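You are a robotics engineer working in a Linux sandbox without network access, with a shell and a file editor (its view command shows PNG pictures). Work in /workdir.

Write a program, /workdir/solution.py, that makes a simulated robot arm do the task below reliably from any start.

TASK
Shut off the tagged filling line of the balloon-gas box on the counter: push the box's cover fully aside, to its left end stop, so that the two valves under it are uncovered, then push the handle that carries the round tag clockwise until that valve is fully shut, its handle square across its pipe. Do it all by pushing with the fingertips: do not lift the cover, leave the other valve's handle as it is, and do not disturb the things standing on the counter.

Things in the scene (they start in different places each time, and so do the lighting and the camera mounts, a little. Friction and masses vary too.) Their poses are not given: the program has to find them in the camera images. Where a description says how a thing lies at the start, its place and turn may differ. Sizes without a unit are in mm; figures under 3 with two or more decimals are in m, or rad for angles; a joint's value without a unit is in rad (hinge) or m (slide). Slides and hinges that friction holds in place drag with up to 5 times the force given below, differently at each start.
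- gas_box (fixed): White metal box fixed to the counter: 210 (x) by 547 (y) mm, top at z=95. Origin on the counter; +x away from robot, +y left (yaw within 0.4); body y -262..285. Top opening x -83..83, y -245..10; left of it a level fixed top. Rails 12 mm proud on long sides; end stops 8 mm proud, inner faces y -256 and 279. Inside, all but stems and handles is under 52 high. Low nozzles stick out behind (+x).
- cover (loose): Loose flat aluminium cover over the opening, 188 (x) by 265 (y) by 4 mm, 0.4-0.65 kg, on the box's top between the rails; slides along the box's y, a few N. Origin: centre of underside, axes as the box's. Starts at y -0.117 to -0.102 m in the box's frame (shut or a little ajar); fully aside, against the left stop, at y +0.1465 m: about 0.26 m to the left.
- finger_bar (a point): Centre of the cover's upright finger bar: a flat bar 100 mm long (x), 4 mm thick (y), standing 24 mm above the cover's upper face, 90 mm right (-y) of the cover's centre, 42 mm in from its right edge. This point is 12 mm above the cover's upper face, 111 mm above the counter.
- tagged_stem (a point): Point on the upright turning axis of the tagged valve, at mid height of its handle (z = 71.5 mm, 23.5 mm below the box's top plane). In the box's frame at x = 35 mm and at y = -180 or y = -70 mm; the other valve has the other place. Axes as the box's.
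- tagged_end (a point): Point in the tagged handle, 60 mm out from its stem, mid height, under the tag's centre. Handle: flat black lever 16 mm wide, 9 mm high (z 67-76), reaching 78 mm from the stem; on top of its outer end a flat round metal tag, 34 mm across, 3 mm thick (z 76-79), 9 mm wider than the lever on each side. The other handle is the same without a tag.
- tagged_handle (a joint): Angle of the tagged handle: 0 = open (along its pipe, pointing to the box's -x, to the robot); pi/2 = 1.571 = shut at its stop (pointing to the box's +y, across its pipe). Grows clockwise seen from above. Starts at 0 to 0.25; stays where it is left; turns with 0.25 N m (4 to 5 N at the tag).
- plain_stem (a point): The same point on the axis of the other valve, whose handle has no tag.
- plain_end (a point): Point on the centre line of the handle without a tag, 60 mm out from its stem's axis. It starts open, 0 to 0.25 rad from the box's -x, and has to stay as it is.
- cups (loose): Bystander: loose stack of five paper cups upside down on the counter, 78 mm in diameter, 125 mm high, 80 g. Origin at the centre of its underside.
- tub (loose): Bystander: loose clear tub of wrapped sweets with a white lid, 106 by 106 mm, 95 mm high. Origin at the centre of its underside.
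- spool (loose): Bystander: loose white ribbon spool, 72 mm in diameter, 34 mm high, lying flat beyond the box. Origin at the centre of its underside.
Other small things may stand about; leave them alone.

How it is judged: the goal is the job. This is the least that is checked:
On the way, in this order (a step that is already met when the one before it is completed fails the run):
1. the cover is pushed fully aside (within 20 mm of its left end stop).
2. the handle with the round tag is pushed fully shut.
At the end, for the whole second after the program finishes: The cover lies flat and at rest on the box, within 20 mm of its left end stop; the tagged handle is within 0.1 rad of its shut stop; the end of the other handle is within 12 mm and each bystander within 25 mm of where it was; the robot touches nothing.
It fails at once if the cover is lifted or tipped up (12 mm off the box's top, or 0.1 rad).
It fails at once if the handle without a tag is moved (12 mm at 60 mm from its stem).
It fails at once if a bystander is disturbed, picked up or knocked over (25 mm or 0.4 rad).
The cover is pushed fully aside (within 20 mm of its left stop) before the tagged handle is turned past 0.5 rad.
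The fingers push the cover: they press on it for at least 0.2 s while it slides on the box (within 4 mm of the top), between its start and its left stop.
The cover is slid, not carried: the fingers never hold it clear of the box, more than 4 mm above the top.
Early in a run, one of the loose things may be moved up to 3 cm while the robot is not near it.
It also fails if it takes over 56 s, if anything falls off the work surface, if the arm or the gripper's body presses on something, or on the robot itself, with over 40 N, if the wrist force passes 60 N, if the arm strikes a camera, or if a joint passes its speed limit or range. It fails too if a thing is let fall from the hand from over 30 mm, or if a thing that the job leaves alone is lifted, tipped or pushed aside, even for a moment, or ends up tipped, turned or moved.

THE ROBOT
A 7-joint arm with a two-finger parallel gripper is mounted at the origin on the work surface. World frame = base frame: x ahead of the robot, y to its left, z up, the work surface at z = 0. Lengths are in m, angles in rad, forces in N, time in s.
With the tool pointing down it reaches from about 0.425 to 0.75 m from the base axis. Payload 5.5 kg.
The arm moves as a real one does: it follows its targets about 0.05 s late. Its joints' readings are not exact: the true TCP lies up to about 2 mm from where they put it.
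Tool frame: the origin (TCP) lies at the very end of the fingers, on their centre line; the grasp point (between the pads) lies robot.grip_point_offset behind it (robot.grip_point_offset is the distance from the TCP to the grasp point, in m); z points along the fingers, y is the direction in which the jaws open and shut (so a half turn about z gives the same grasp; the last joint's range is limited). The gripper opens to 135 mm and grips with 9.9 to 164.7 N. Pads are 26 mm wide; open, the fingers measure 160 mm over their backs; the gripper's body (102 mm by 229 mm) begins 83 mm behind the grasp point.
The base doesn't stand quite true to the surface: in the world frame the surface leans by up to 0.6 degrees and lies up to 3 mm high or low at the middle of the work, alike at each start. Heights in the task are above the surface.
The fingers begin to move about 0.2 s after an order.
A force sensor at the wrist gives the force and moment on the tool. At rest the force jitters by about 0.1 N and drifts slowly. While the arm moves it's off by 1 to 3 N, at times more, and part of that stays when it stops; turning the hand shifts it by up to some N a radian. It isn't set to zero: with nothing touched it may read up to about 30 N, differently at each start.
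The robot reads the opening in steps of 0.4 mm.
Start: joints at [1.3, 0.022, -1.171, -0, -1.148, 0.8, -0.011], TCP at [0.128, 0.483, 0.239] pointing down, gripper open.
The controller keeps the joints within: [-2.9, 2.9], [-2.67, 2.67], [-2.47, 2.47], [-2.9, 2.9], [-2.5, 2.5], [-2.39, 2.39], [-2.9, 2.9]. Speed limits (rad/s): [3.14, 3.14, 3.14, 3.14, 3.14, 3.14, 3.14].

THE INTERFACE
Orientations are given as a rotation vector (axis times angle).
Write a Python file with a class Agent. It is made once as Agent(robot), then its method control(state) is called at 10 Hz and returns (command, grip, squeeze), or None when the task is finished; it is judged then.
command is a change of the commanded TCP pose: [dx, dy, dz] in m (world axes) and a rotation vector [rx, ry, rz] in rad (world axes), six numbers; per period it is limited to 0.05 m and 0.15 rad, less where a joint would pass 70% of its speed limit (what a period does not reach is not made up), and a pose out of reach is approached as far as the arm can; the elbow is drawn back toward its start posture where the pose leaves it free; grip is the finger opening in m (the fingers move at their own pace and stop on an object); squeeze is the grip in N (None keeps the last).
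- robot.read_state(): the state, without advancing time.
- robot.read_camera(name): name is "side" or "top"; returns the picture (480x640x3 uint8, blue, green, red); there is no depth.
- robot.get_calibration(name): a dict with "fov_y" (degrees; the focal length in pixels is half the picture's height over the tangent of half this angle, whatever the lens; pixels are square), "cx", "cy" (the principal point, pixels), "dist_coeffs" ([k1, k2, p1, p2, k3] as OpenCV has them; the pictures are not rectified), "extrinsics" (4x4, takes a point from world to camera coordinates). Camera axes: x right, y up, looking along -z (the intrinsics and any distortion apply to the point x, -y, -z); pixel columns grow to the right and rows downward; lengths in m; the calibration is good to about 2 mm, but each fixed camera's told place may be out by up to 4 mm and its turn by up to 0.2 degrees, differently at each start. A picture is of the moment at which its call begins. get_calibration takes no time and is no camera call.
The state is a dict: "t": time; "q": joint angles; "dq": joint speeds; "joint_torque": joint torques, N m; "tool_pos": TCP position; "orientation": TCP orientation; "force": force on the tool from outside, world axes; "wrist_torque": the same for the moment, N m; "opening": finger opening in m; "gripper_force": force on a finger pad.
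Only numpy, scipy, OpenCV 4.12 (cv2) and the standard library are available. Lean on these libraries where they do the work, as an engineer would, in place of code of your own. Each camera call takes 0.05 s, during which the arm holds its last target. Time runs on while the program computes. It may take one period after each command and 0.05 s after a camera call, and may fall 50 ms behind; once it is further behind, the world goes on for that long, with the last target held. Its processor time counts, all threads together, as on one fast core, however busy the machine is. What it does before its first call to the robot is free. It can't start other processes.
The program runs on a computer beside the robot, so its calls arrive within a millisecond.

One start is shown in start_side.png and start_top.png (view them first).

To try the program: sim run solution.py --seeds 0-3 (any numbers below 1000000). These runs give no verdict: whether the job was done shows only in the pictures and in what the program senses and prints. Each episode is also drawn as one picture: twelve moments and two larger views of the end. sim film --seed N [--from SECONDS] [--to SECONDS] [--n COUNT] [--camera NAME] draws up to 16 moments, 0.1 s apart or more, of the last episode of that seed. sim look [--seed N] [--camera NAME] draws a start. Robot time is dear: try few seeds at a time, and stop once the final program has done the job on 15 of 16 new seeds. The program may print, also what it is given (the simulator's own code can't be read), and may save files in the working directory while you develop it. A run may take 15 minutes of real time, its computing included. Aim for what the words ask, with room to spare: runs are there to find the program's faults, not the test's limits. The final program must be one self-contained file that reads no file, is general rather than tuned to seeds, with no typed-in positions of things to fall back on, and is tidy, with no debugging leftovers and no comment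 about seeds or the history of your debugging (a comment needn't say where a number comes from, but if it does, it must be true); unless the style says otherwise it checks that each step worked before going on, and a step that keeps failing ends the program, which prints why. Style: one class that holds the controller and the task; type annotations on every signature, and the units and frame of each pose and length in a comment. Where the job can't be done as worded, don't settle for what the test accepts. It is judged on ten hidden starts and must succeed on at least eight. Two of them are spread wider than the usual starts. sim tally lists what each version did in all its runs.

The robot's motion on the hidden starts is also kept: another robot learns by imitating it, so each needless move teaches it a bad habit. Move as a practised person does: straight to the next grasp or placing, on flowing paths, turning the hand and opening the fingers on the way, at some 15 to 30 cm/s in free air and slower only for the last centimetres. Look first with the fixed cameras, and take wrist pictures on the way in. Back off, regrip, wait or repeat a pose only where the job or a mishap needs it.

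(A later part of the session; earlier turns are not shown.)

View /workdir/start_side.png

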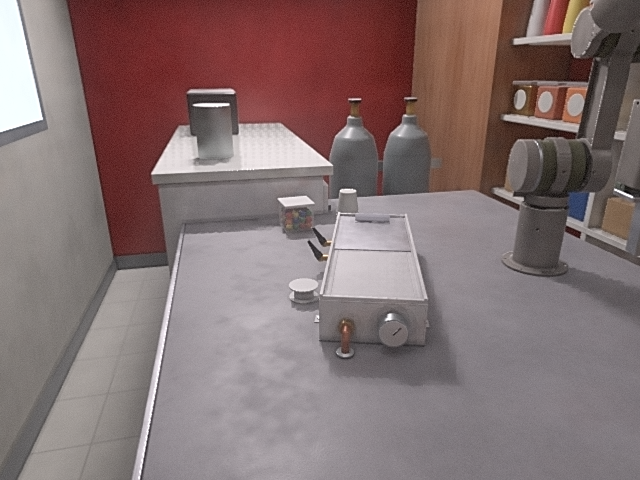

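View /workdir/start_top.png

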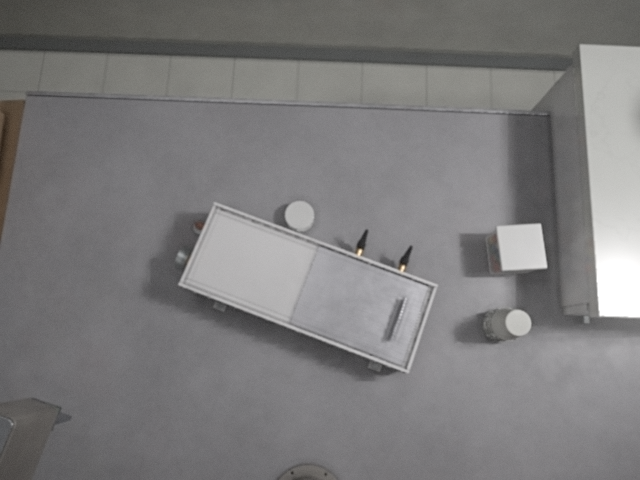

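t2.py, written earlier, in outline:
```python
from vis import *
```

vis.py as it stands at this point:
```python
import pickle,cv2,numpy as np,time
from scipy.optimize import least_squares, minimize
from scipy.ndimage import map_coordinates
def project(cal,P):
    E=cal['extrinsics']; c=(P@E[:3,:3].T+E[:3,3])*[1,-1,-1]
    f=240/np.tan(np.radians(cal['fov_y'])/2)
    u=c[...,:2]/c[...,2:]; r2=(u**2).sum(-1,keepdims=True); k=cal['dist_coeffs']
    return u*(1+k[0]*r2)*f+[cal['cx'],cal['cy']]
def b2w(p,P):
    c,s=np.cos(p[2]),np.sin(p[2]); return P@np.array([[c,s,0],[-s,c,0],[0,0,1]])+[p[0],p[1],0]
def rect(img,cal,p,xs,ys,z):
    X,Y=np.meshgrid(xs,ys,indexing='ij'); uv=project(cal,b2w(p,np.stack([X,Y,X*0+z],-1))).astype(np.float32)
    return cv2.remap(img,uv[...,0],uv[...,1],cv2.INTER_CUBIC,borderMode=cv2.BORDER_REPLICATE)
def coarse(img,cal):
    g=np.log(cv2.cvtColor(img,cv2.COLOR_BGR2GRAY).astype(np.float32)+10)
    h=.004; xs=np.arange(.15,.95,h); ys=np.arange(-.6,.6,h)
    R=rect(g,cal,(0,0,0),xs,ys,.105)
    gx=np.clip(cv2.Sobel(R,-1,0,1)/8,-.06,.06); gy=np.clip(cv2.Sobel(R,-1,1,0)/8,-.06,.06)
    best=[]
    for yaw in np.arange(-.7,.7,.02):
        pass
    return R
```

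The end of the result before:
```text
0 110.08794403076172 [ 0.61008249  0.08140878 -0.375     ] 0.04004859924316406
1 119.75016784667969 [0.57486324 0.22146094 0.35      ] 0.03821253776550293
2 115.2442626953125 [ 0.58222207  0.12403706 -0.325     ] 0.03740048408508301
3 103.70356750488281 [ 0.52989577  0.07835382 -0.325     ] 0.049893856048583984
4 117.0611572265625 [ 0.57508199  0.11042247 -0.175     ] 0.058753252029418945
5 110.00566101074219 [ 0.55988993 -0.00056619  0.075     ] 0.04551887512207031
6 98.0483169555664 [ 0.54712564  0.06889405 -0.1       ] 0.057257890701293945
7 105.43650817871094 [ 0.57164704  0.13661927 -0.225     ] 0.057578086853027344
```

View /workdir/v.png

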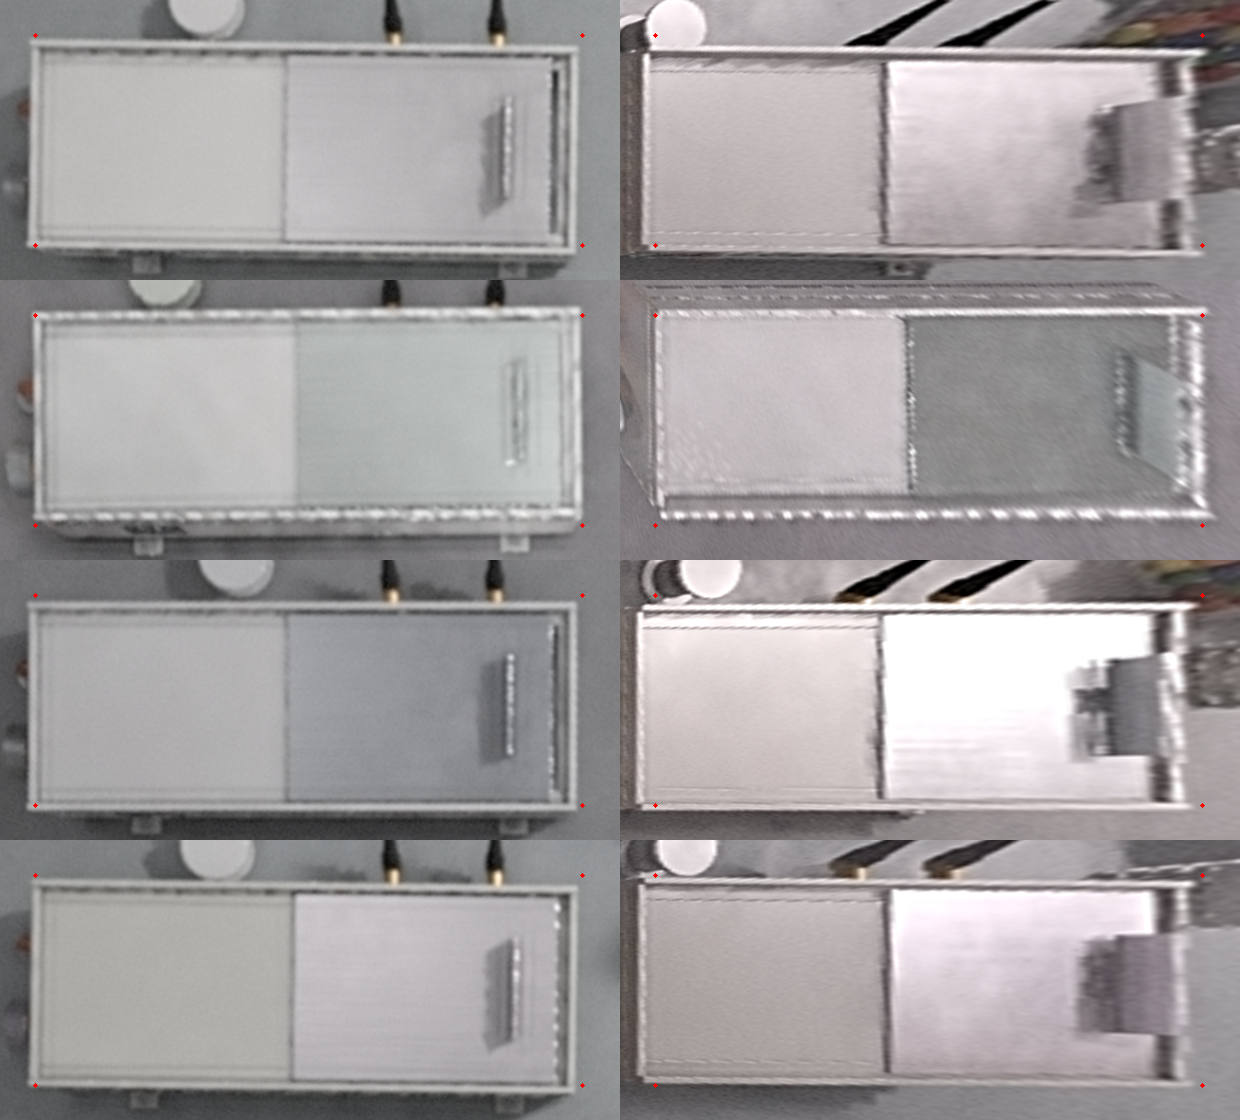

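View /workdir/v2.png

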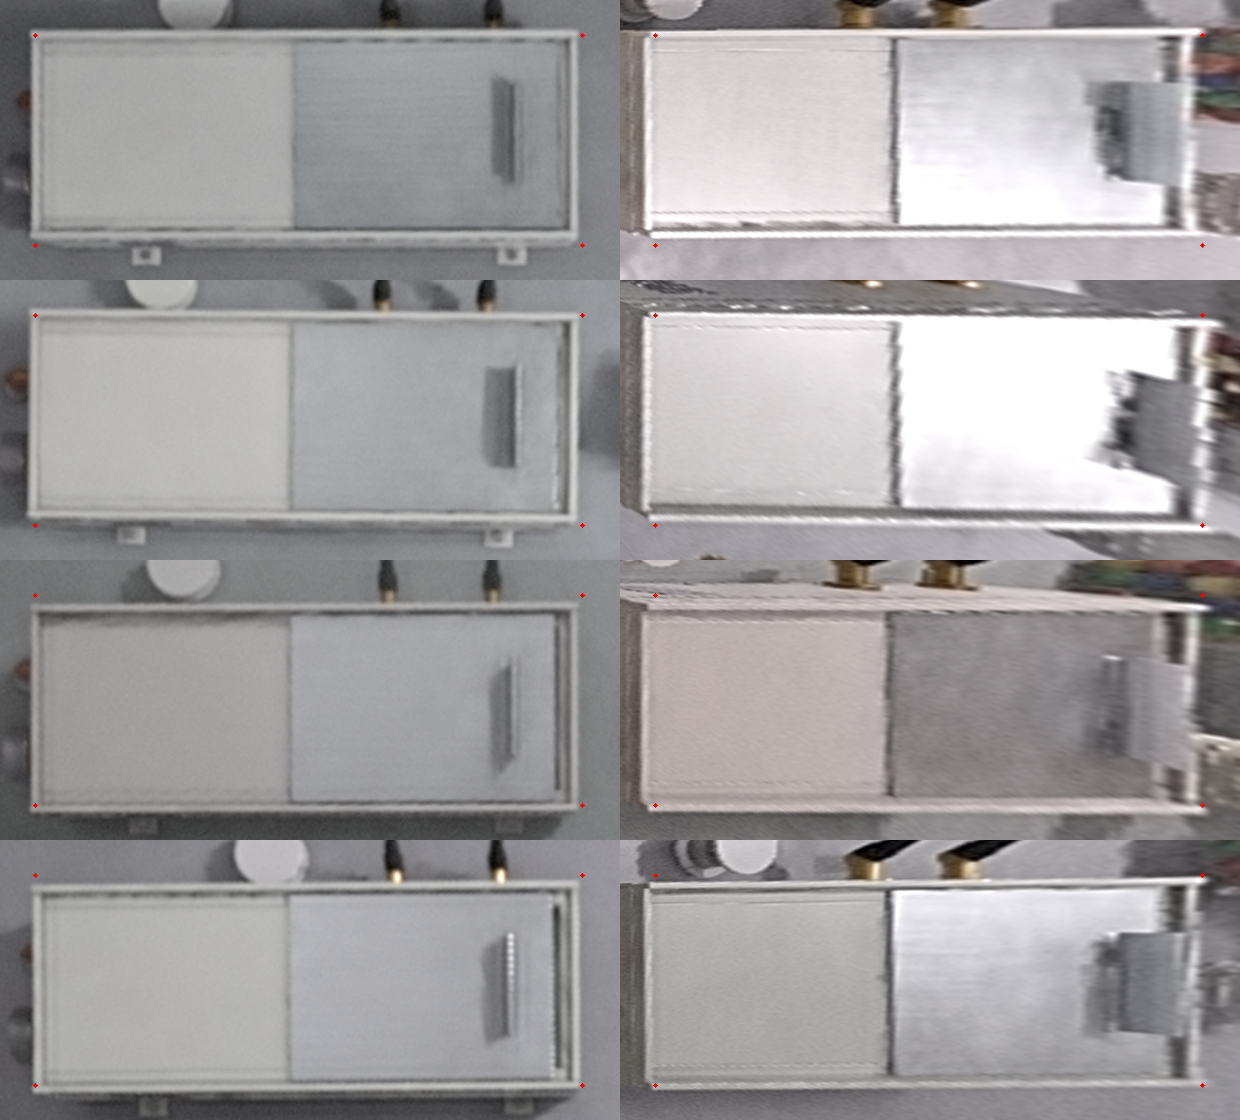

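```bash
cd /workdir; cat > t3.py <<'E'
from t2 import *
def ridges(img,cal,p,span,sides=(0,1,2,3)):
    g=cv2.cvtColor(img,cv2.COLOR_BGR2GRAY).astype(np.float32)
    obs=[]; off=np.arange(-span-.006,span+.0061,.0005)
    for si,(ax,pos,z,lo,hi,n) in enumerate([(0,.101,.107,-.25,.27,8),(0,-.101,.107,-.25,.27,8),(1,-.259,.103,-.09,.09,3),(1,.282,.103,-.09,.09,3)]):
        if si not in sides: continue
        al=np.linspace(lo,hi,n*24)
        R=rect(g,cal,p,pos+off,al,z) if ax==0 else rect(g,cal,p,al,pos+off,z).T
        pr=R.reshape(len(off),n,24).mean(2)
        r=pr[12:-12]-.5*(pr[:-24]+pr[24:])
        for i in range(n):
            j=r[:,i].argmax(); P=np.array([0,0,z]); P[ax]=pos+off[12+j]; P[1-ax]=al[i*24:i*24+24].mean()
            obs.append((ax,pos,b2w(p,P),r[j,i],si))
    return obs
def fit(obs,p,free=(0,1,2)):
    def res(q):
        c,s=np.cos(q[2]),np.sin(q[2]); A=np.array([[c,s],[-s,c]])
        return np.array([A[a]@(P[:2]-q[:2])-pos for a,pos,P,_,_ in obs])
    r=least_squares(res,p,loss='cauchy',f_scale=.001); return r.x,r.fun
if __name__=='__main__':
 np.set_printoptions(precision=1,suppress=True,linewidth=200)
 for k in range(8):
    d=pickle.load(open(f'd/s{k}.pkl','rb')); v,p=find(d['top'],d['ctop'])
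    for sp in (.014,.005):
        o=ridges(d['top'],d['ctop'],p,sp); p,r=fit(o,p)
    print(k,p*1e3,r*1e3,min(x[3] for x in o))
    o=ridges(d['side'],d['cside'],p,.012); q,r=fit(o,p); c,s=np.cos(p[2]),np.sin(p[2])
    print('   side',np.array([[c,s,0],[-s,c,0],[0,0,1]])@(q-p)*1e3,r*1e3)
E
python3 t3.py
```

```text
0 [ 605.6   89.4 -387.8] [-0.4 -0.4 -0.4 -0.4 -0.4 -0.4 -0.4 -0.4  0.6  0.6  0.1  0.1  0.6  0.6  0.1  0.6  0.   0.  -0.   0.  -0.  -0. ] 53.70749
   side [-3.3  2.9  4.5] [-1.7 -1.9 -2.1 -1.3 -1.5 -1.7 -1.9 -1.6  0.3  0.6  0.9  0.7  1.   0.8  0.6  0.4 -2.1 -1.9 -0.7  0.4  0.6  0.8]
1 [580.1 225.  358.5] [-0.5 -0.5 -0.5 -0.5 -0.5 -0.5 -0.5 -0.5  0.5  0.5  0.5  0.5  0.5  0.5  0.5  0.5  0.   0.   0.  -0.   0.   0. ] 53.85852
   side [ 3.8 -4.  -4.4] [-0.4 -0.7 -0.5 -0.2 -0.5 -0.3 -0.1 -0.4  0.1  0.3  0.5  0.8 -0.   0.7  0.4  0.6 -1.3  0.   1.3 -0.8 -0.   0.8]
2 [ 578.5  132.2 -326.1] [-0.4 -0.4  0.1 -0.5  0.   0.  -0.  -0.   0.6  0.6  0.1  0.   0.   0.  -0.  -0.  -0.   0.  -0.5  0.5 -0.   0. ] 58.331306
   side [-0.7  9.2  1.5] [-0.7 -0.6 -0.5 -0.4 -0.8 -0.7 -1.1 -1.   2.3  1.4  1.5  1.6  0.7  0.8  0.9  0.5  0.9 -0.7  0.7 -0.1 -0.2 -0.3]
3 [ 525.8   85.7 -338.3] [-0.4 -0.4 -0.4 -0.5 -0.5 -0.5 -0.5 -0.6  0.6  0.6  0.1  0.5  0.5  0.5  0.5  0.9  0.8  0.8  0.8 -0.7 -1.2 -1.2] 54.50284
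   side [5.1 7.9 9.9] [ -2.9  -2.2 -13.6  -1.9  -1.3  -1.1  -1.   -0.8   0.1   0.3   0.9   1.1   1.2   0.4   0.5   1.2   0.7  -0.4   0.   -0.3   0.1  -0. ]
4 [ 581.6  113.9 -173.5] [-0.4 -0.4 -0.4 -0.4  0.1 -0.4 -0.4 -0.4  0.1  0.6  0.6  0.6  0.1  0.6  0.1  0.6  0.5  0.5  0.5 -0.5 -0.5 -0.5] 42.502457
   side [2.1 2.6 0.4] [-0.7 -0.1 -1.1 -1.1 -1.1 -1.6 -0.  -0.5  0.8  0.4  0.4  0.4  0.4  0.4  0.5  0.5 -1.1 -1.1 -0.2  0.4  0.4  0.8]
5 [564.2   5.1  66.9] [-0.4  0.1  0.   0.  -0.  -0.  -0.1 -0.1  0.1  0.1  0.5  0.  -0.  -0.  -0.6  0.4 -0.5 -0.4 -0.4  1.   1.1  0.1] 43.15056
   side [-3.2  2.9 -9.1] [  0.7   1.1   1.    0.4   0.3   0.2   0.1   0.   -1.3  -1.4  -1.   -0.6  -0.7  -0.3   0.1   0.  -15.4 -14.9 -14.3  -0.4   0.1   0.7]
6 [540.3  74.1 -96.7] [ 0.   0.1  0.1 -0.4 -0.4 -0.4 -0.4 -0.3  0.   0.1  0.1  0.1  0.1  0.6  0.1  0.7  0.1  0.1  0.1  0.1  0.1 -0.4] 45.740234
   side [ 1.7  5.8 -6.6] [ 0.3  8.4 -0.5  0.   0.1  0.2  0.2  0.3  0.3 -0.6 -0.5  0.5  0.1 -0.3 -0.3 -0.2 -9.2 -4.8 -8.4  0.2  0.1  0.1]
7 [ 565.9  140.9 -216.6] [-0.5 -0.5 -0.5 -0.4 -0.9 -0.4 -0.4 -0.4  0.5  0.5  0.5  0.6  0.6  0.6  0.1  0.6  0.6  0.5  0.5 -0.4 -0.5 -1. ] 52.65985
   side [ 4.1 -2.5 -1.6] [-0.2 -0.3 -0.4 -0.5 -0.7 -0.3 -1.4 -0.5  0.3  0.2  0.6  0.5  0.8  0.2  0.6  1.  -0.6 -0.   0.1  6.9  7.   7.1]
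```

```bash
cd /workdir; mkdir -p e; python3 - <<'E'
import re
src=open('vis.py').read().split('def coarse')[0]+open('t2.py').read().split('\n',1)[1].split('if __name')[0]+open('t3.py').read().split('\n',1)[1].split('if __name')[0]
src+='''
import os
from scipy.spatial.transform import Rotation as Rot
def down(yaw): return Rot.from_euler('z',yaw)*Rot.from_euler('x',np.pi)
class Agent:
    def __init__(s,r): s.r=r; s.g=s.run(); s.log=[]; s.pics=[]
    def control(s,st):
        s.st=st
        try: c=next(s.g)
        except StopIteration:
            pickle.dump((s.p,s.log,s.pics,s.r.get_calibration('top'),s.r.get_calibration('side')),open(f"/workdir/e/r{len(os.listdir('/workdir/e'))}.pkl",'wb')); return None
        s.log.append((st,s.pos.copy(),s.yaw)); return c,0.0,20.
    def go(s,pos,yaw):
        R=down(yaw); c=np.r_[pos-s.pos,(R*s.R.inv()).as_rotvec()]; s.pos=pos.copy(); s.R=R; s.yaw=yaw; return c
    def snap(s): s.pics.append((s.st,s.r.read_camera('top'),s.r.read_camera('side')))
    def line(s,P,n,yaw):
        a=s.pos.copy(); y0=s.yaw
        for t in np.linspace(0,1,n+1)[1:]:
            t=t*t*(3-2*t); yield s.go(a+(P-a)*t,y0+(yaw-y0)*t)
    def run(s):
        img=s.r.read_camera('top'); cal=s.r.get_calibration('top'); v,p=find(img,cal)
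        for sp in (.014,.005): p,_=fit(ridges(img,cal,p,sp),p)
        s.p=p; s.pos=s.st['tool_pos'].copy(); s.R=Rot.from_rotvec(s.st['orientation']); m=s.R.as_matrix(); s.yaw=y0=np.arctan2(m[1,0],m[0,0])
        B=lambda *a:b2w(p,np.array(a,float)); yaw=p[2]-np.pi/2
        P=[s.pos.copy(),np.array([.55,.4,.24]),B(0,-.236,.26),B(0,-.236,.11)]
        for t in np.linspace(0,1,46)[1:]:
            t=t*t*(3-2*t); u=1-t
            yield s.go(u**3*P[0]+3*u*u*t*P[1]+3*u*t*t*P[2]+t**3*P[3],y0+(yaw-y0)*t)
        yield s.go(s.pos,yaw)
        yield s.go(s.pos,yaw)
        s.snap(); f0=s.st['force'].copy(); ey=np.array([-np.sin(p[2]),np.cos(p[2]),0])
        yield from s.line(B(0,.025,.11),22,yaw)
        s.snap()
        for i in range(40):
            yield s.go(s.pos+ey*.001,yaw)
            if -(s.st['force']-f0)@ey>18: break
        for i in range(3): yield s.go(s.pos,yaw)
        s.snap()
        yield from s.line(s.pos-ey*.01,4,yaw)
        yield from s.line(s.pos+[0,0,.04],5,yaw)
        s.snap()
'''
open('dev1.py','w').write(src)
E
sim run dev1.py --seeds 0-1; sim run dev1.py --seeds 5; cat > t4.py <<'E'
from vis import *
np.set_printoptions(precision=1,suppress=True,linewidth=200)
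o=[]
for k in range(3):
    p,log,pics,ct,cs=pickle.load(open(f'e/r{k}.pkl','rb'))
    c,s=np.cos(p[2]),np.sin(p[2]); A=np.array([[c,s,0],[-s,c,0],[0,0,1]]); O=np.r_[p[:2],0]
    if k<2:
      for st,pos,yaw in log[::1 if k==0 else 2][(0 if k==0 else 22):]: print('%.2f'%st['t'],A@(pos-O)*1e3,A@(st['tool_pos']-O)*1e3,A@(st['force']-log[0][0]['force']),'%.0f'%(st['opening']*1e3),st['q'])
    o.append(np.hstack([pics[0][2],pics[2][1],pics[2][2]]))
cv2.imwrite('v.png',np.vstack(o))
E
python3 t4.py
```

View /workdir/v.png

```text
seed 0: ran (11.91 s, 0.06 s of it while the program computed)
  peaks (forces smoothed over 0.04 s; joint_speed as a share of its limit): {'wrist_N': 20.06, 'joint_speed': 0.19}
seed 1: ran (11.31 s, 0.06 s of it while the program computed)
  peaks (forces smoothed over 0.04 s; joint_speed as a share of its limit): {'wrist_N': 21.16, 'joint_speed': 0.23}
seed 0 drawn, picture: /workdir/pics/film_10_0.png
seed 1 drawn, picture: /workdir/pics/film_10_1.png
2 run
seed 5: ran (12.2 s, 0.05 s of it while the program computed)
  peaks (forces smoothed over 0.04 s; joint_speed as a share of its limit): {'wrist_N': 21.67, 'joint_speed': 0.2}
seed 5 drawn, picture: /workdir/pics/film_11_5.png
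1 run
0.00 [-331.  399.  238.] [-332.6  400.   238. ] [0. 0. 0.] 135 [ 1.3  0.  -1.2  0.  -1.1  0.8 -0. ]
0.21 [-326.3  396.1  238. ] [-332.5  399.9  238. ] [-0.3  0.2 -0.1] 135 [ 1.3  0.  -1.2  0.  -1.1  0.8 -0. ]
0.31 [-318.8  391.3  238. ] [-329.7  397.9  238. ] [0.1 0.8 0.3] 135 [ 1.3  0.  -1.2  0.  -1.1  0.8 -0. ]
0.41 [-308.7  384.6  238.1] [-323.5  393.4  238. ] [-0.1  0.5  0.4] 123 [ 1.3  0.  -1.2  0.  -1.1  0.8 -0. ]
0.51 [-296.3  376.1  238.2] [-314.3  387.1  238.6] [0.  0.9 0.5] 103 [ 1.3  0.  -1.2  0.  -1.1  0.8 -0.1]
0.61 [-282.   365.8  238.4] [-301.9  380.3  240.5] [ 0.  -0.   0.4] 83 [ 1.2  0.  -1.2  0.  -1.1  0.8 -0.1]
0.71 [-266.1  353.8  238.5] [-287.7  371.5  241.3] [-0.2  0.4 -0.9] 63 [ 1.2  0.  -1.2  0.  -1.1  0.8 -0.1]
0.81 [-249.   339.9  238.7] [-271.7  360.9  241.5] [-0.   0.3  0.2] 43 [ 1.2  0.  -1.2  0.  -1.1  0.8 -0.2]
0.91 [-230.9  324.3  239. ] [-255.   347.7  241.7] [ 0.3  1.1 -0.3] 23 [ 1.1  0.  -1.2  0.  -1.1  0.8 -0.2]
1.01 [-212.3  306.9  239.2] [-237.3  332.7  241.9] [-0.5  0.1  0.3] 5 [ 1.1  0.  -1.1  0.  -1.1  0.8 -0.3]
1.11 [-193.4  288.   239.5] [-218.8  316.1  242.2] [-0.2  0.9 -0.5] 0 [ 1.   0.1 -1.1  0.  -1.1  0.8 -0.4]
1.21 [-174.6  267.4  239.7] [-200.   297.7  242.5] [ 0.4  0.6 -0.7] 0 [ 1.   0.1 -1.1  0.  -1.1  0.8 -0.4]
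1.31 [-156.1  245.4  239.8] [-181.   277.8  242.7] [0.1 1.1 1. ] 0 [ 0.9  0.1 -1.1  0.  -1.1  0.8 -0.5]
1.41 [-138.2  222.1  239.9] [-162.3  256.3  243. ] [ 0.9  0.4 -0.3] 0 [ 0.9  0.1 -1.1  0.  -1.1  0.8 -0.6]
1.51 [-121.   197.6  239.9] [-144.1  233.4  243.1] [0.3 0.7 0.1] 0 [ 0.8  0.1 -1.1  0.  -1.1  0.8 -0.6]
1.61 [-104.8  172.2  239.7] [-126.5  209.3  243.2] [ 0.4  2.1 -0.9] 0 [ 0.8  0.1 -1.1  0.  -1.1  0.8 -0.7]
1.71 [-89.7 145.9 239.3] [-109.8  184.1  243.1] [-0.2  0.3 -0.5] 0 [ 0.7  0.1 -1.1  0.  -1.1  0.9 -0.8]
1.81 [-75.8 119.  238.6] [-94.2 158.1 242.8] [0.3 1.4 0.6] 0 [ 0.7  0.2 -1.   0.  -1.1  0.9 -0.8]
1.91 [-63.1  91.8 237.6] [-79.7 131.3 242.3] [1.1 0.6 0.8] 0 [ 0.6  0.2 -1.   0.  -1.1  0.9 -0.9]
2.01 [-51.8  64.5 236.3] [-66.5 104.1 241.5] [ 0.6  0.4 -0.4] 0 [ 0.5  0.2 -1.   0.  -1.1  0.9 -1. ]
2.11 [-41.7  37.4 234.5] [-54.6  76.7 240.4] [ 0.5  0.8 -0.1] 0 [ 0.5  0.2 -1.   0.  -1.   0.9 -1.1]
2.21 [-33.   10.6 232.3] [-44.   49.3 238.9] [ 1.7  1.1 -0.3] 0 [ 0.4  0.2 -1.   0.  -1.   0.9 -1.1]
2.31 [-25.5 -15.6 229.6] [-34.7  22.2 236.9] [1.2 0.2 0.6] 0 [ 0.4  0.3 -0.9  0.  -1.   0.9 -1.2]
2.41 [-19.2 -40.9 226.4] [-26.7  -4.3 234.5] [0.6 0.2 0.4] 0 [ 0.4  0.3 -0.9  0.  -1.   0.9 -1.3]
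2.51 [-14.  -65.1 222.6] [-19.9 -30.1 231.6] [0.6 1.3 0.2] 0 [ 0.3  0.3 -0.9  0.  -1.   0.9 -1.3]
2.61 [ -9.8 -88.  218.3] [-14.2 -54.9 228.1] [0.5 0.7 0.8] 0 [ 0.3  0.3 -0.9  0.  -1.   0.9 -1.4]
2.71 [  -6.5 -109.4  213.4] [ -9.6 -78.5 224.1] [ 0.5 -0.3  0.4] 0 [ 0.2  0.3 -0.9  0.  -1.   0.9 -1.4]
2.81 [  -4.  -129.2  208. ] [  -5.9 -100.7  219.5] [0.5 0.2 0.7] 0 [ 0.2  0.4 -0.9  0.  -1.   0.9 -1.5]
2.91 [  -2.1 -147.3  202.1] [  -3.1 -121.4  214.3] [ 0.2  0.2 -0.1] 0 [ 0.2  0.4 -0.9  0.  -1.   0.9 -1.6]
3.01 [  -0.8 -163.6  195.7] [  -1.1 -140.3  208.7] [0.  0.7 0.1] 0 [ 0.1  0.4 -0.9  0.  -0.9  0.9 -1.6]
3.11 [   0.  -178.   188.8] [  -0.3 -157.3  202.5] [ 0.7 -0.3 -0.3] 0 [ 0.1  0.4 -0.9  0.  -0.9  0.9 -1.6]
3.21 [   0.5 -190.6  181.7] [  -0.7 -172.2  195.9] [ 1.2 -0.3 -0.8] 0 [ 0.1  0.4 -0.9  0.  -0.9  0.9 -1.7]
3.31 [   0.7 -201.3  174.3] [  -1.7 -185.1  189.5] [-0.3  1.1 -0.1] 0 [ 0.1  0.4 -0.9  0.  -0.9  0.9 -1.7]
3.41 [   0.8 -210.3  166.7] [  -0.3 -196.9  184.1] [ 0.9 -0.   0.3] 0 [ 0.1  0.4 -0.9  0.  -0.9  0.9 -1.8]
3.51 [   0.7 -217.6  159. ] [   1.6 -207.3  178.5] [0.3 0.8 1. ] 0 [ 0.   0.4 -0.9  0.  -0.9  0.9 -1.8]
3.61 [   0.6 -223.4  151.5] [   1.8 -215.3  168.9] [ 0.8  0.3 -0.7] 0 [ 0.   0.4 -0.9  0.  -0.9  0.9 -1.8]
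3.71 [   0.4 -227.7  144.2] [   1.2 -221.6  158.7] [ 0.7  0.4 -0.5] 0 [ 0.   0.5 -0.9  0.  -0.9  0.9 -1.8]
3.81 [   0.3 -231.   137.2] [   0.8 -226.4  149.7] [ 0.5  0.5 -0.2] 0 [ 0.   0.5 -0.9  0.  -0.9  0.9 -1.9]
3.91 [   0.2 -233.2  130.7] [   0.5 -230.   141.6] [-0.   0.6  0.1] 0 [ 0.   0.5 -0.9  0.  -0.9  0.9 -1.9]
4.01 [   0.1 -234.6  124.8] [   0.3 -232.6  134.4] [ 0.3  0.8 -0.5] 0 [ 0.   0.5 -0.9  0.  -0.9  0.9 -1.9]
4.11 [   0.  -235.4  119.8] [   0.1 -234.3  128. ] [ 1.1  0.5 -0.4] 0 [-0.   0.5 -0.9  0.  -0.9  0.9 -1.9]
4.21 [   0.  -235.8  115.7] [   0.1 -235.3  122.5] [ 0.6 -0.  -0.2] 0 [-0.   0.5 -0.9  0.  -0.9  0.8 -1.9]
4.31 [   0.  -236.   112.6] [   0.  -235.9  117.9] [ 0.8  0.3 -0.2] 0 [-0.   0.5 -0.9  0.  -0.9  0.8 -1.9]
4.41 [   0.  -236.   110.7] [   0.  -236.2  114.4] [0.2 0.6 0.2] 0 [-0.   0.5 -0.9  0.  -0.9  0.8 -1.9]
4.51 [  -0. -236.  110.] [   0.  -236.3  111.9] [ 0.4  0.2 -0.2] 0 [-0.   0.5 -1.   0.  -0.9  0.8 -1.9]
4.61 [  -0. -236.  110.] [   0.2 -235.8  110.7] [0.5 0.4 0. ] 0 [-0.   0.5 -1.   0.  -0.9  0.8 -1.9]
4.71 [  -0. -236.  110.] [   0.4 -235.6  110.5] [0.3 0.2 0.1] 0 [-0.   0.5 -1.   0.  -0.9  0.8 -1.9]
4.81 [  -0.  -234.4  110. ] [   0.5 -235.6  110.5] [0.3 0.4 0. ] 0 [-0.   0.5 -1.   0.  -0.9  0.8 -1.9]
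5.01 [  -0.  -229.9  110. ] [   0.4 -235.5  110.4] [0.4 0.4 0.8] 0 [-0.   0.5 -1.   0.  -0.9  0.8 -1.9]
5.11 [  -0.  -222.8  110. ] [   0.3 -234.7  108.4] [ 0.6 -0.2  0.4] 0 [-0.   0.5 -1.   0.  -0.9  0.8 -1.9]
5.21 [   0.  -213.3  110. ] [   0.2 -228.9  105.9] [ 1.1  0.  -0.6] 0 [ 0.   0.5 -1.   0.  -0.9  0.8 -1.9]
5.31 [  -0.  -201.7  110. ] [  -0.2 -219.3  106.7] [ 1.2  2.7 -0.3] 0 [ 0.   0.5 -1.   0.  -0.9  0.8 -1.9]
5.41 [  -0.  -188.3  110. ] [   0.1 -207.7  108.2] [-0.  -0.8 -1.1] 0 [ 0.   0.4 -1.   0.  -0.9  0.8 -1.9]
5.51 [  -0.  -173.5  110. ] [   0.3 -194.3  109.3] [ 0.6 -0.6 -0.5] 0 [ 0.1  0.4 -1.   0.  -0.9  0.8 -1.9]
5.61 [   0.  -157.6  110. ] [   0.4 -179.7  109.9] [ 0.5 -0.1 -1. ] 0 [ 0.1  0.4 -1.   0.  -0.9  0.8 -1.9]
5.71 [  -0.  -140.7  110. ] [   0.4 -163.9  110.3] [ 0.2 -0.7 -1.7] 0 [ 0.1  0.4 -1.   0.  -0.9  0.8 -1.8]
5.81 [   0.  -123.2  110. ] [   0.4 -147.3  110.4] [ 0.1 -0.7 -1.1] 0 [ 0.1  0.4 -1.   0.  -0.9  0.8 -1.8]
5.91 [  -0.  -105.5  110. ] [   0.4 -130.   110.5] [ 0.4  0.4 -1.1] 0 [ 0.2  0.4 -1.1  0.  -0.9  0.8 -1.8]
6.01 [ -0.  -87.8 110. ] [   0.3 -112.4  110.6] [ 0.4 -0.5 -0.6] 0 [ 0.2  0.4 -1.1  0.  -0.9  0.8 -1.7]
6.11 [  0.  -70.3 110. ] [  0.3 -94.6 110.6] [ 0.6  0.3 -1. ] 0 [ 0.2  0.4 -1.1  0.  -0.9  0.8 -1.7]
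6.21 [  0.  -53.4 110. ] [  0.3 -77.  110.6] [ 0.4 -0.  -0.3] 0 [ 0.2  0.4 -1.1  0.  -0.9  0.8 -1.7]
6.31 [  0.  -37.5 110. ] [  0.3 -59.9 110.6] [ 0.6 -0.6 -1.1] 0 [ 0.3  0.4 -1.1  0.  -0.9  0.7 -1.7]
6.41 [  0.  -22.7 110. ] [  0.3 -43.6 110.6] [ 0.9 -0.1 -0.3] 0 [ 0.3  0.4 -1.1  0.  -1.   0.7 -1.6]
6.51 [  0.   -9.3 110. ] [  0.3 -28.3 110.6] [ 0.8 -0.9 -0.7] 0 [ 0.3  0.4 -1.1  0.  -1.   0.7 -1.6]
6.61 [ -0.    2.3 110. ] [  0.2 -14.3 110.6] [ 0.4 -0.4 -1.2] 0 [ 0.3  0.4 -1.1  0.  -1.   0.7 -1.6]
6.71 [ -0.   11.8 110. ] [  0.2  -2.  110.5] [-0.6 -0.8  0. ] 0 [ 0.4  0.4 -1.1  0.  -1.   0.7 -1.6]
6.81 [ -0.   18.9 110. ] [  0.    8.4 110.5] [ 0.9 -0.  -1.2] 0 [ 0.4  0.4 -1.1  0.  -1.   0.7 -1.6]
6.91 [  0.   23.4 110. ] [ -0.2  16.5 110.5] [ 0.3 -0.3 -1.1] 0 [ 0.4  0.4 -1.1  0.  -1.   0.7 -1.5]
7.01 [  0.  25. 110.] [ -0.5  22.2 110.5] [ 0.6 -0.5 -0.6] 0 [ 0.4  0.4 -1.1  0.  -1.   0.7 -1.5]
7.11 [ -0.  26. 110.] [ -0.6  25.  110.5] [ 0.5 -0.2 -0.6] 0 [ 0.4  0.4 -1.1  0.  -1.   0.7 -1.5]
7.31 [ -0.  27. 110.] [ -0.6  25.8 110.5] [ 0.2 -0.9 -0.4] 0 [ 0.4  0.4 -1.1  0.  -1.   0.7 -1.5]
7.41 [ -0.  28. 110.] [ -0.7  26.8 110.5] [ 0.2 -0.9 -0.4] 0 [ 0.4  0.4 -1.1  0.  -1.   0.7 -1.5]
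7.51 [ -0.  29. 110.] [ -0.5  27.9 110.8] [-0.2 -0.6 -0.4] 0 [ 0.4  0.4 -1.1  0.  -1.   0.7 -1.5]
7.61 [ -0.  30. 110.] [  0.1  29.  111.6] [ 0.2 -0.3 -0.8] 0 [ 0.4  0.4 -1.1  0.  -1.   0.7 -1.5]
7.71 [ -0.  31. 110.] [  0.5  30.  111.6] [ 0.6 -1.   1.2] 0 [ 0.4  0.4 -1.1  0.  -1.   0.7 -1.5]
7.81 [ -0.  32. 110.] [  0.6  31.  111.2] [ 0.7 -0.9  1.5] 0 [ 0.4  0.4 -1.1  0.  -1.   0.7 -1.5]
7.91 [ -0.  33. 110.] [  0.5  32.  110.9] [ 0.6 -1.1  1.2] 0 [ 0.4  0.4 -1.1  0.  -1.   0.7 -1.5]
8.01 [ -0.  34. 110.] [  0.5  33.  110.7] [ 0.7 -1.1  1.5] 0 [ 0.4  0.4 -1.1  0.  -1.   0.7 -1.5]
8.11 [ -0.  35. 110.] [  0.5  34.  110.6] [ 0.7 -1.   1.4] 0 [ 0.4  0.4 -1.1  0.  -1.   0.7 -1.5]
8.21 [ -0.  36. 110.] [  0.5  35.  110.6] [ 0.7 -0.8  1.3] 0 [ 0.4  0.4 -1.1  0.  -1.   0.7 -1.5]
8.31 [ -0.  37. 110.] [  0.6  35.8 110.6] [ 1.9 -4.4  1.1] 0 [ 0.4  0.4 -1.1  0.  -1.   0.7 -1.5]
8.41 [ -0.  38. 110.] [  0.6  35.9 110.6] [  0.1 -14.6   2.5] 0 [ 0.4  0.4 -1.1  0.  -1.   0.7 -1.5]
8.51 [ -0.  39. 110.] [  0.6  35.9 110.6] [ -1.6 -16.7   3.7] 0 [ 0.4  0.4 -1.1  0.  -1.   0.7 -1.5]
8.61 [ -0.  39. 110.] [  0.7  35.9 110.6] [ -2.9 -20.1   4.6] 0 [ 0.4  0.4 -1.1 -0.  -1.   0.7 -1.5]
8.71 [ -0.  39. 110.] [  0.7  35.9 110.6] [ -3.7 -19.9   5. ] 0 [ 0.4  0.4 -1.1 -0.  -1.   0.7 -1.5]
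8.81 [ -0.  39. 110.] [  0.7  35.9 110.6] [ -3.7 -19.7   5.1] 0 [ 0.4  0.4 -1.1 -0.  -1.   0.7 -1.5]
8.91 [ -0.   37.4 110. ] [  0.7  35.9 110.6] [ -3.9 -19.9   5. ] 0 [ 0.4  0.4 -1.1 -0.  -1.   0.7 -1.5]
9.11 [ -0.  34. 110.] [  0.7  35.9 110.6] [ -3.9 -20.    5.1] 0 [ 0.4  0.4 -1.1 -0.  -1.   0.7 -1.5]
9.21 [ -0.   30.6 110. ] [  0.7  35.8 110.6] [ -3.7 -11.4   4.3] 0 [ 0.4  0.4 -1.1 -0.  -1.   0.7 -1.5]
9.31 [ -0.  29. 110.] [  0.9  34.9 110.6] [0.7 1.3 0.1] 0 [ 0.4  0.4 -1.1 -0.  -1.   0.7 -1.5]
9.41 [ -0.   29.  114.2] [  1.1  32.4 110.6] [ 0.5  0.8 -0.1] 0 [ 0.4  0.4 -1.1 -0.  -1.   0.7 -1.5]
9.51 [ -0.   29.  124.1] [  1.8  30.8 111.3] [ 0.7  0.3 -0.5] 0 [ 0.4  0.4 -1.1 -0.  -1.   0.7 -1.5]
9.61 [ -0.   29.  135.9] [  1.5  30.  117.6] [ 0.4  0.7 -0.1] 0 [ 0.4  0.4 -1.1 -0.  -1.   0.8 -1.5]
9.71 [ -0.   29.  145.8] [  0.5  29.3 128.1] [0.8 0.7 0.3] 0 [ 0.4  0.4 -1.1 -0.  -1.   0.8 -1.5]
9.81 [ -0.  29. 150.] [  0.4  28.8 139. ] [ 0.8 -0.1  0.4] 0 [ 0.4  0.4 -1.  -0.  -1.   0.8 -1.5]
4.51 [   0. -236.  110.] [  -0.1 -235.4  111.9] [ 0.1  0.1 -0.2] 0 [-0.3  0.1 -1.4  0.  -1.1  0.6 -1.4]
4.71 [   0. -236.  110.] [  -0.  -235.4  110.5] [-0.1 -0.   0. ] 0 [-0.3  0.1 -1.4  0.  -1.1  0.6 -1.4]
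5.01 [   0.  -229.9  110. ] [   0.  -235.4  110.5] [-0.1 -0.1 -0.1] 0 [-0.3  0.1 -1.4  0.  -1.1  0.6 -1.4]
5.21 [  -0.  -213.3  110. ] [  -0.6 -227.9  108.5] [ 0.1 -0.8 -0.2] 0 [-0.2  0.1 -1.4  0.  -1.1  0.6 -1.4]
5.41 [   0.  -188.3  110. ] [   0.5 -207.2  108. ] [-1.5  1.  -1.4] 0 [-0.2  0.1 -1.4  0.  -1.1  0.6 -1.4]
5.61 [   0.  -157.6  110. ] [   0.4 -179.4  109.6] [-0.3 -1.  -1.1] 0 [-0.2  0.1 -1.3  0.  -1.1  0.6 -1.3]
5.81 [   0.  -123.2  110. ] [   0.2 -147.1  110.3] [ 0.2 -1.  -1.3] 0 [-0.1  0.2 -1.3  0.  -1.   0.6 -1.3]
6.01 [ -0.  -87.8 110. ] [   0.  -112.2  110.4] [-0.1 -0.6 -1.3] 0 [-0.   0.2 -1.3  0.  -1.   0.7 -1.2]
6.21 [ -0.  -53.4 110. ] [ -0.1 -76.9 110.5] [-0.  -1.9 -1.2] 0 [ 0.   0.2 -1.2  0.  -1.   0.7 -1.2]
6.41 [ -0.  -22.7 110. ] [ -0.1 -43.4 110.5] [-0.1 -1.4 -1.4] 0 [ 0.1  0.3 -1.2  0.  -1.   0.7 -1.1]
6.61 [  0.    2.3 110. ] [ -0.2 -14.1 110.5] [-0.2 -1.3 -1.5] 0 [ 0.1  0.3 -1.1  0.  -1.   0.7 -1.1]
6.81 [ -0.   18.9 110. ] [ -0.2   8.6 110.5] [ 0.  -1.4 -1.5] 0 [ 0.1  0.3 -1.1  0.  -1.   0.7 -1. ]
7.01 [ -0.  25. 110.] [ -0.2  22.4 110.5] [-0.1 -1.2 -1.4] 0 [ 0.2  0.4 -1.1  0.  -1.   0.7 -1. ]
7.31 [  0.  27. 110.] [ -0.2  25.9 110.7] [ 0.2 -1.  -0.9] 0 [ 0.2  0.4 -1.1  0.  -0.9  0.7 -1. ]
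7.51 [  0.  29. 110.] [ -0.   28.2 110.7] [ 0.  -1.4  0.1] 0 [ 0.2  0.4 -1.1  0.  -0.9  0.7 -1. ]
7.71 [  0.  31. 110.] [ -0.1  30.2 110.6] [ 0.1 -1.3  0.6] 0 [ 0.2  0.4 -1.1  0.  -0.9  0.8 -1. ]
7.91 [  0.  33. 110.] [ -0.1  32.2 110.6] [ 0.2 -1.3  1.3] 0 [ 0.2  0.4 -1.1  0.  -0.9  0.8 -1. ]
8.11 [  0.  35. 110.] [ -0.1  34.2 110.6] [ 0.3 -1.6  1.6] 0 [ 0.2  0.4 -1.1  0.  -0.9  0.8 -1. ]
8.31 [  0.  37. 110.] [ -0.2  36.2 110.6] [-0.1 -2.1  2.1] 0 [ 0.2  0.4 -1.1  0.  -0.9  0.8 -1. ]
8.51 [  0.  39. 110.] [ -0.2  38.2 110.6] [-0.1 -1.7  2.2] 0 [ 0.2  0.4 -1.1  0.  -0.9  0.8 -1. ]
8.71 [  0.  41. 110.] [ -0.1  39.8 110.6] [-0.2 -3.8  3.1] 0 [ 0.2  0.4 -1.1  0.  -0.9  0.8 -1. ]
8.91 [  0.  43. 110.] [  0.4  40.4 110.6] [ 2.  -9.2  4.1] 0 [ 0.2  0.4 -1.1 -0.  -0.9  0.8 -1. ]
9.11 [  0.  45. 110.] [  0.4  40.5 110.6] [  2.2 -15.6   6.5] 0 [ 0.2  0.4 -1.  -0.  -0.9  0.8 -1. ]
9.31 [  0.  45. 110.] [  0.4  40.5 110.6] [  2.1 -18.5   8. ] 0 [ 0.2  0.4 -1.  -0.  -0.9  0.8 -1. ]
9.51 [  0.   43.4 110. ] [  0.4  40.5 110.6] [  2.  -18.4   7.9] 0 [ 0.2  0.4 -1.  -0.  -0.9  0.8 -1. ]
9.81 [  0.   36.6 110. ] [  0.4  40.5 110.6] [  1.7 -18.2   7.9] 0 [ 0.2  0.4 -1.  -0.  -0.9  0.8 -1. ]
10.01 [  0.   35.  114.2] [  0.6  38.  109.6] [-0.1  0.1 -0.2] 0 [ 0.2  0.4 -1.1 -0.  -0.9  0.8 -1. ]
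10.21 [  0.   35.  135.9] [  1.1  35.4 115.5] [-0.1  0.4 -1.9] 0 [ 0.2  0.4 -1.1 -0.  -0.9  0.8 -1. ]
10.41 [  0.  35. 150.] [  0.5  35.4 140.7] [-0.6  0.4  0.4] 0 [ 0.2  0.4 -1.  -0.  -1.   0.8 -1. ]
```

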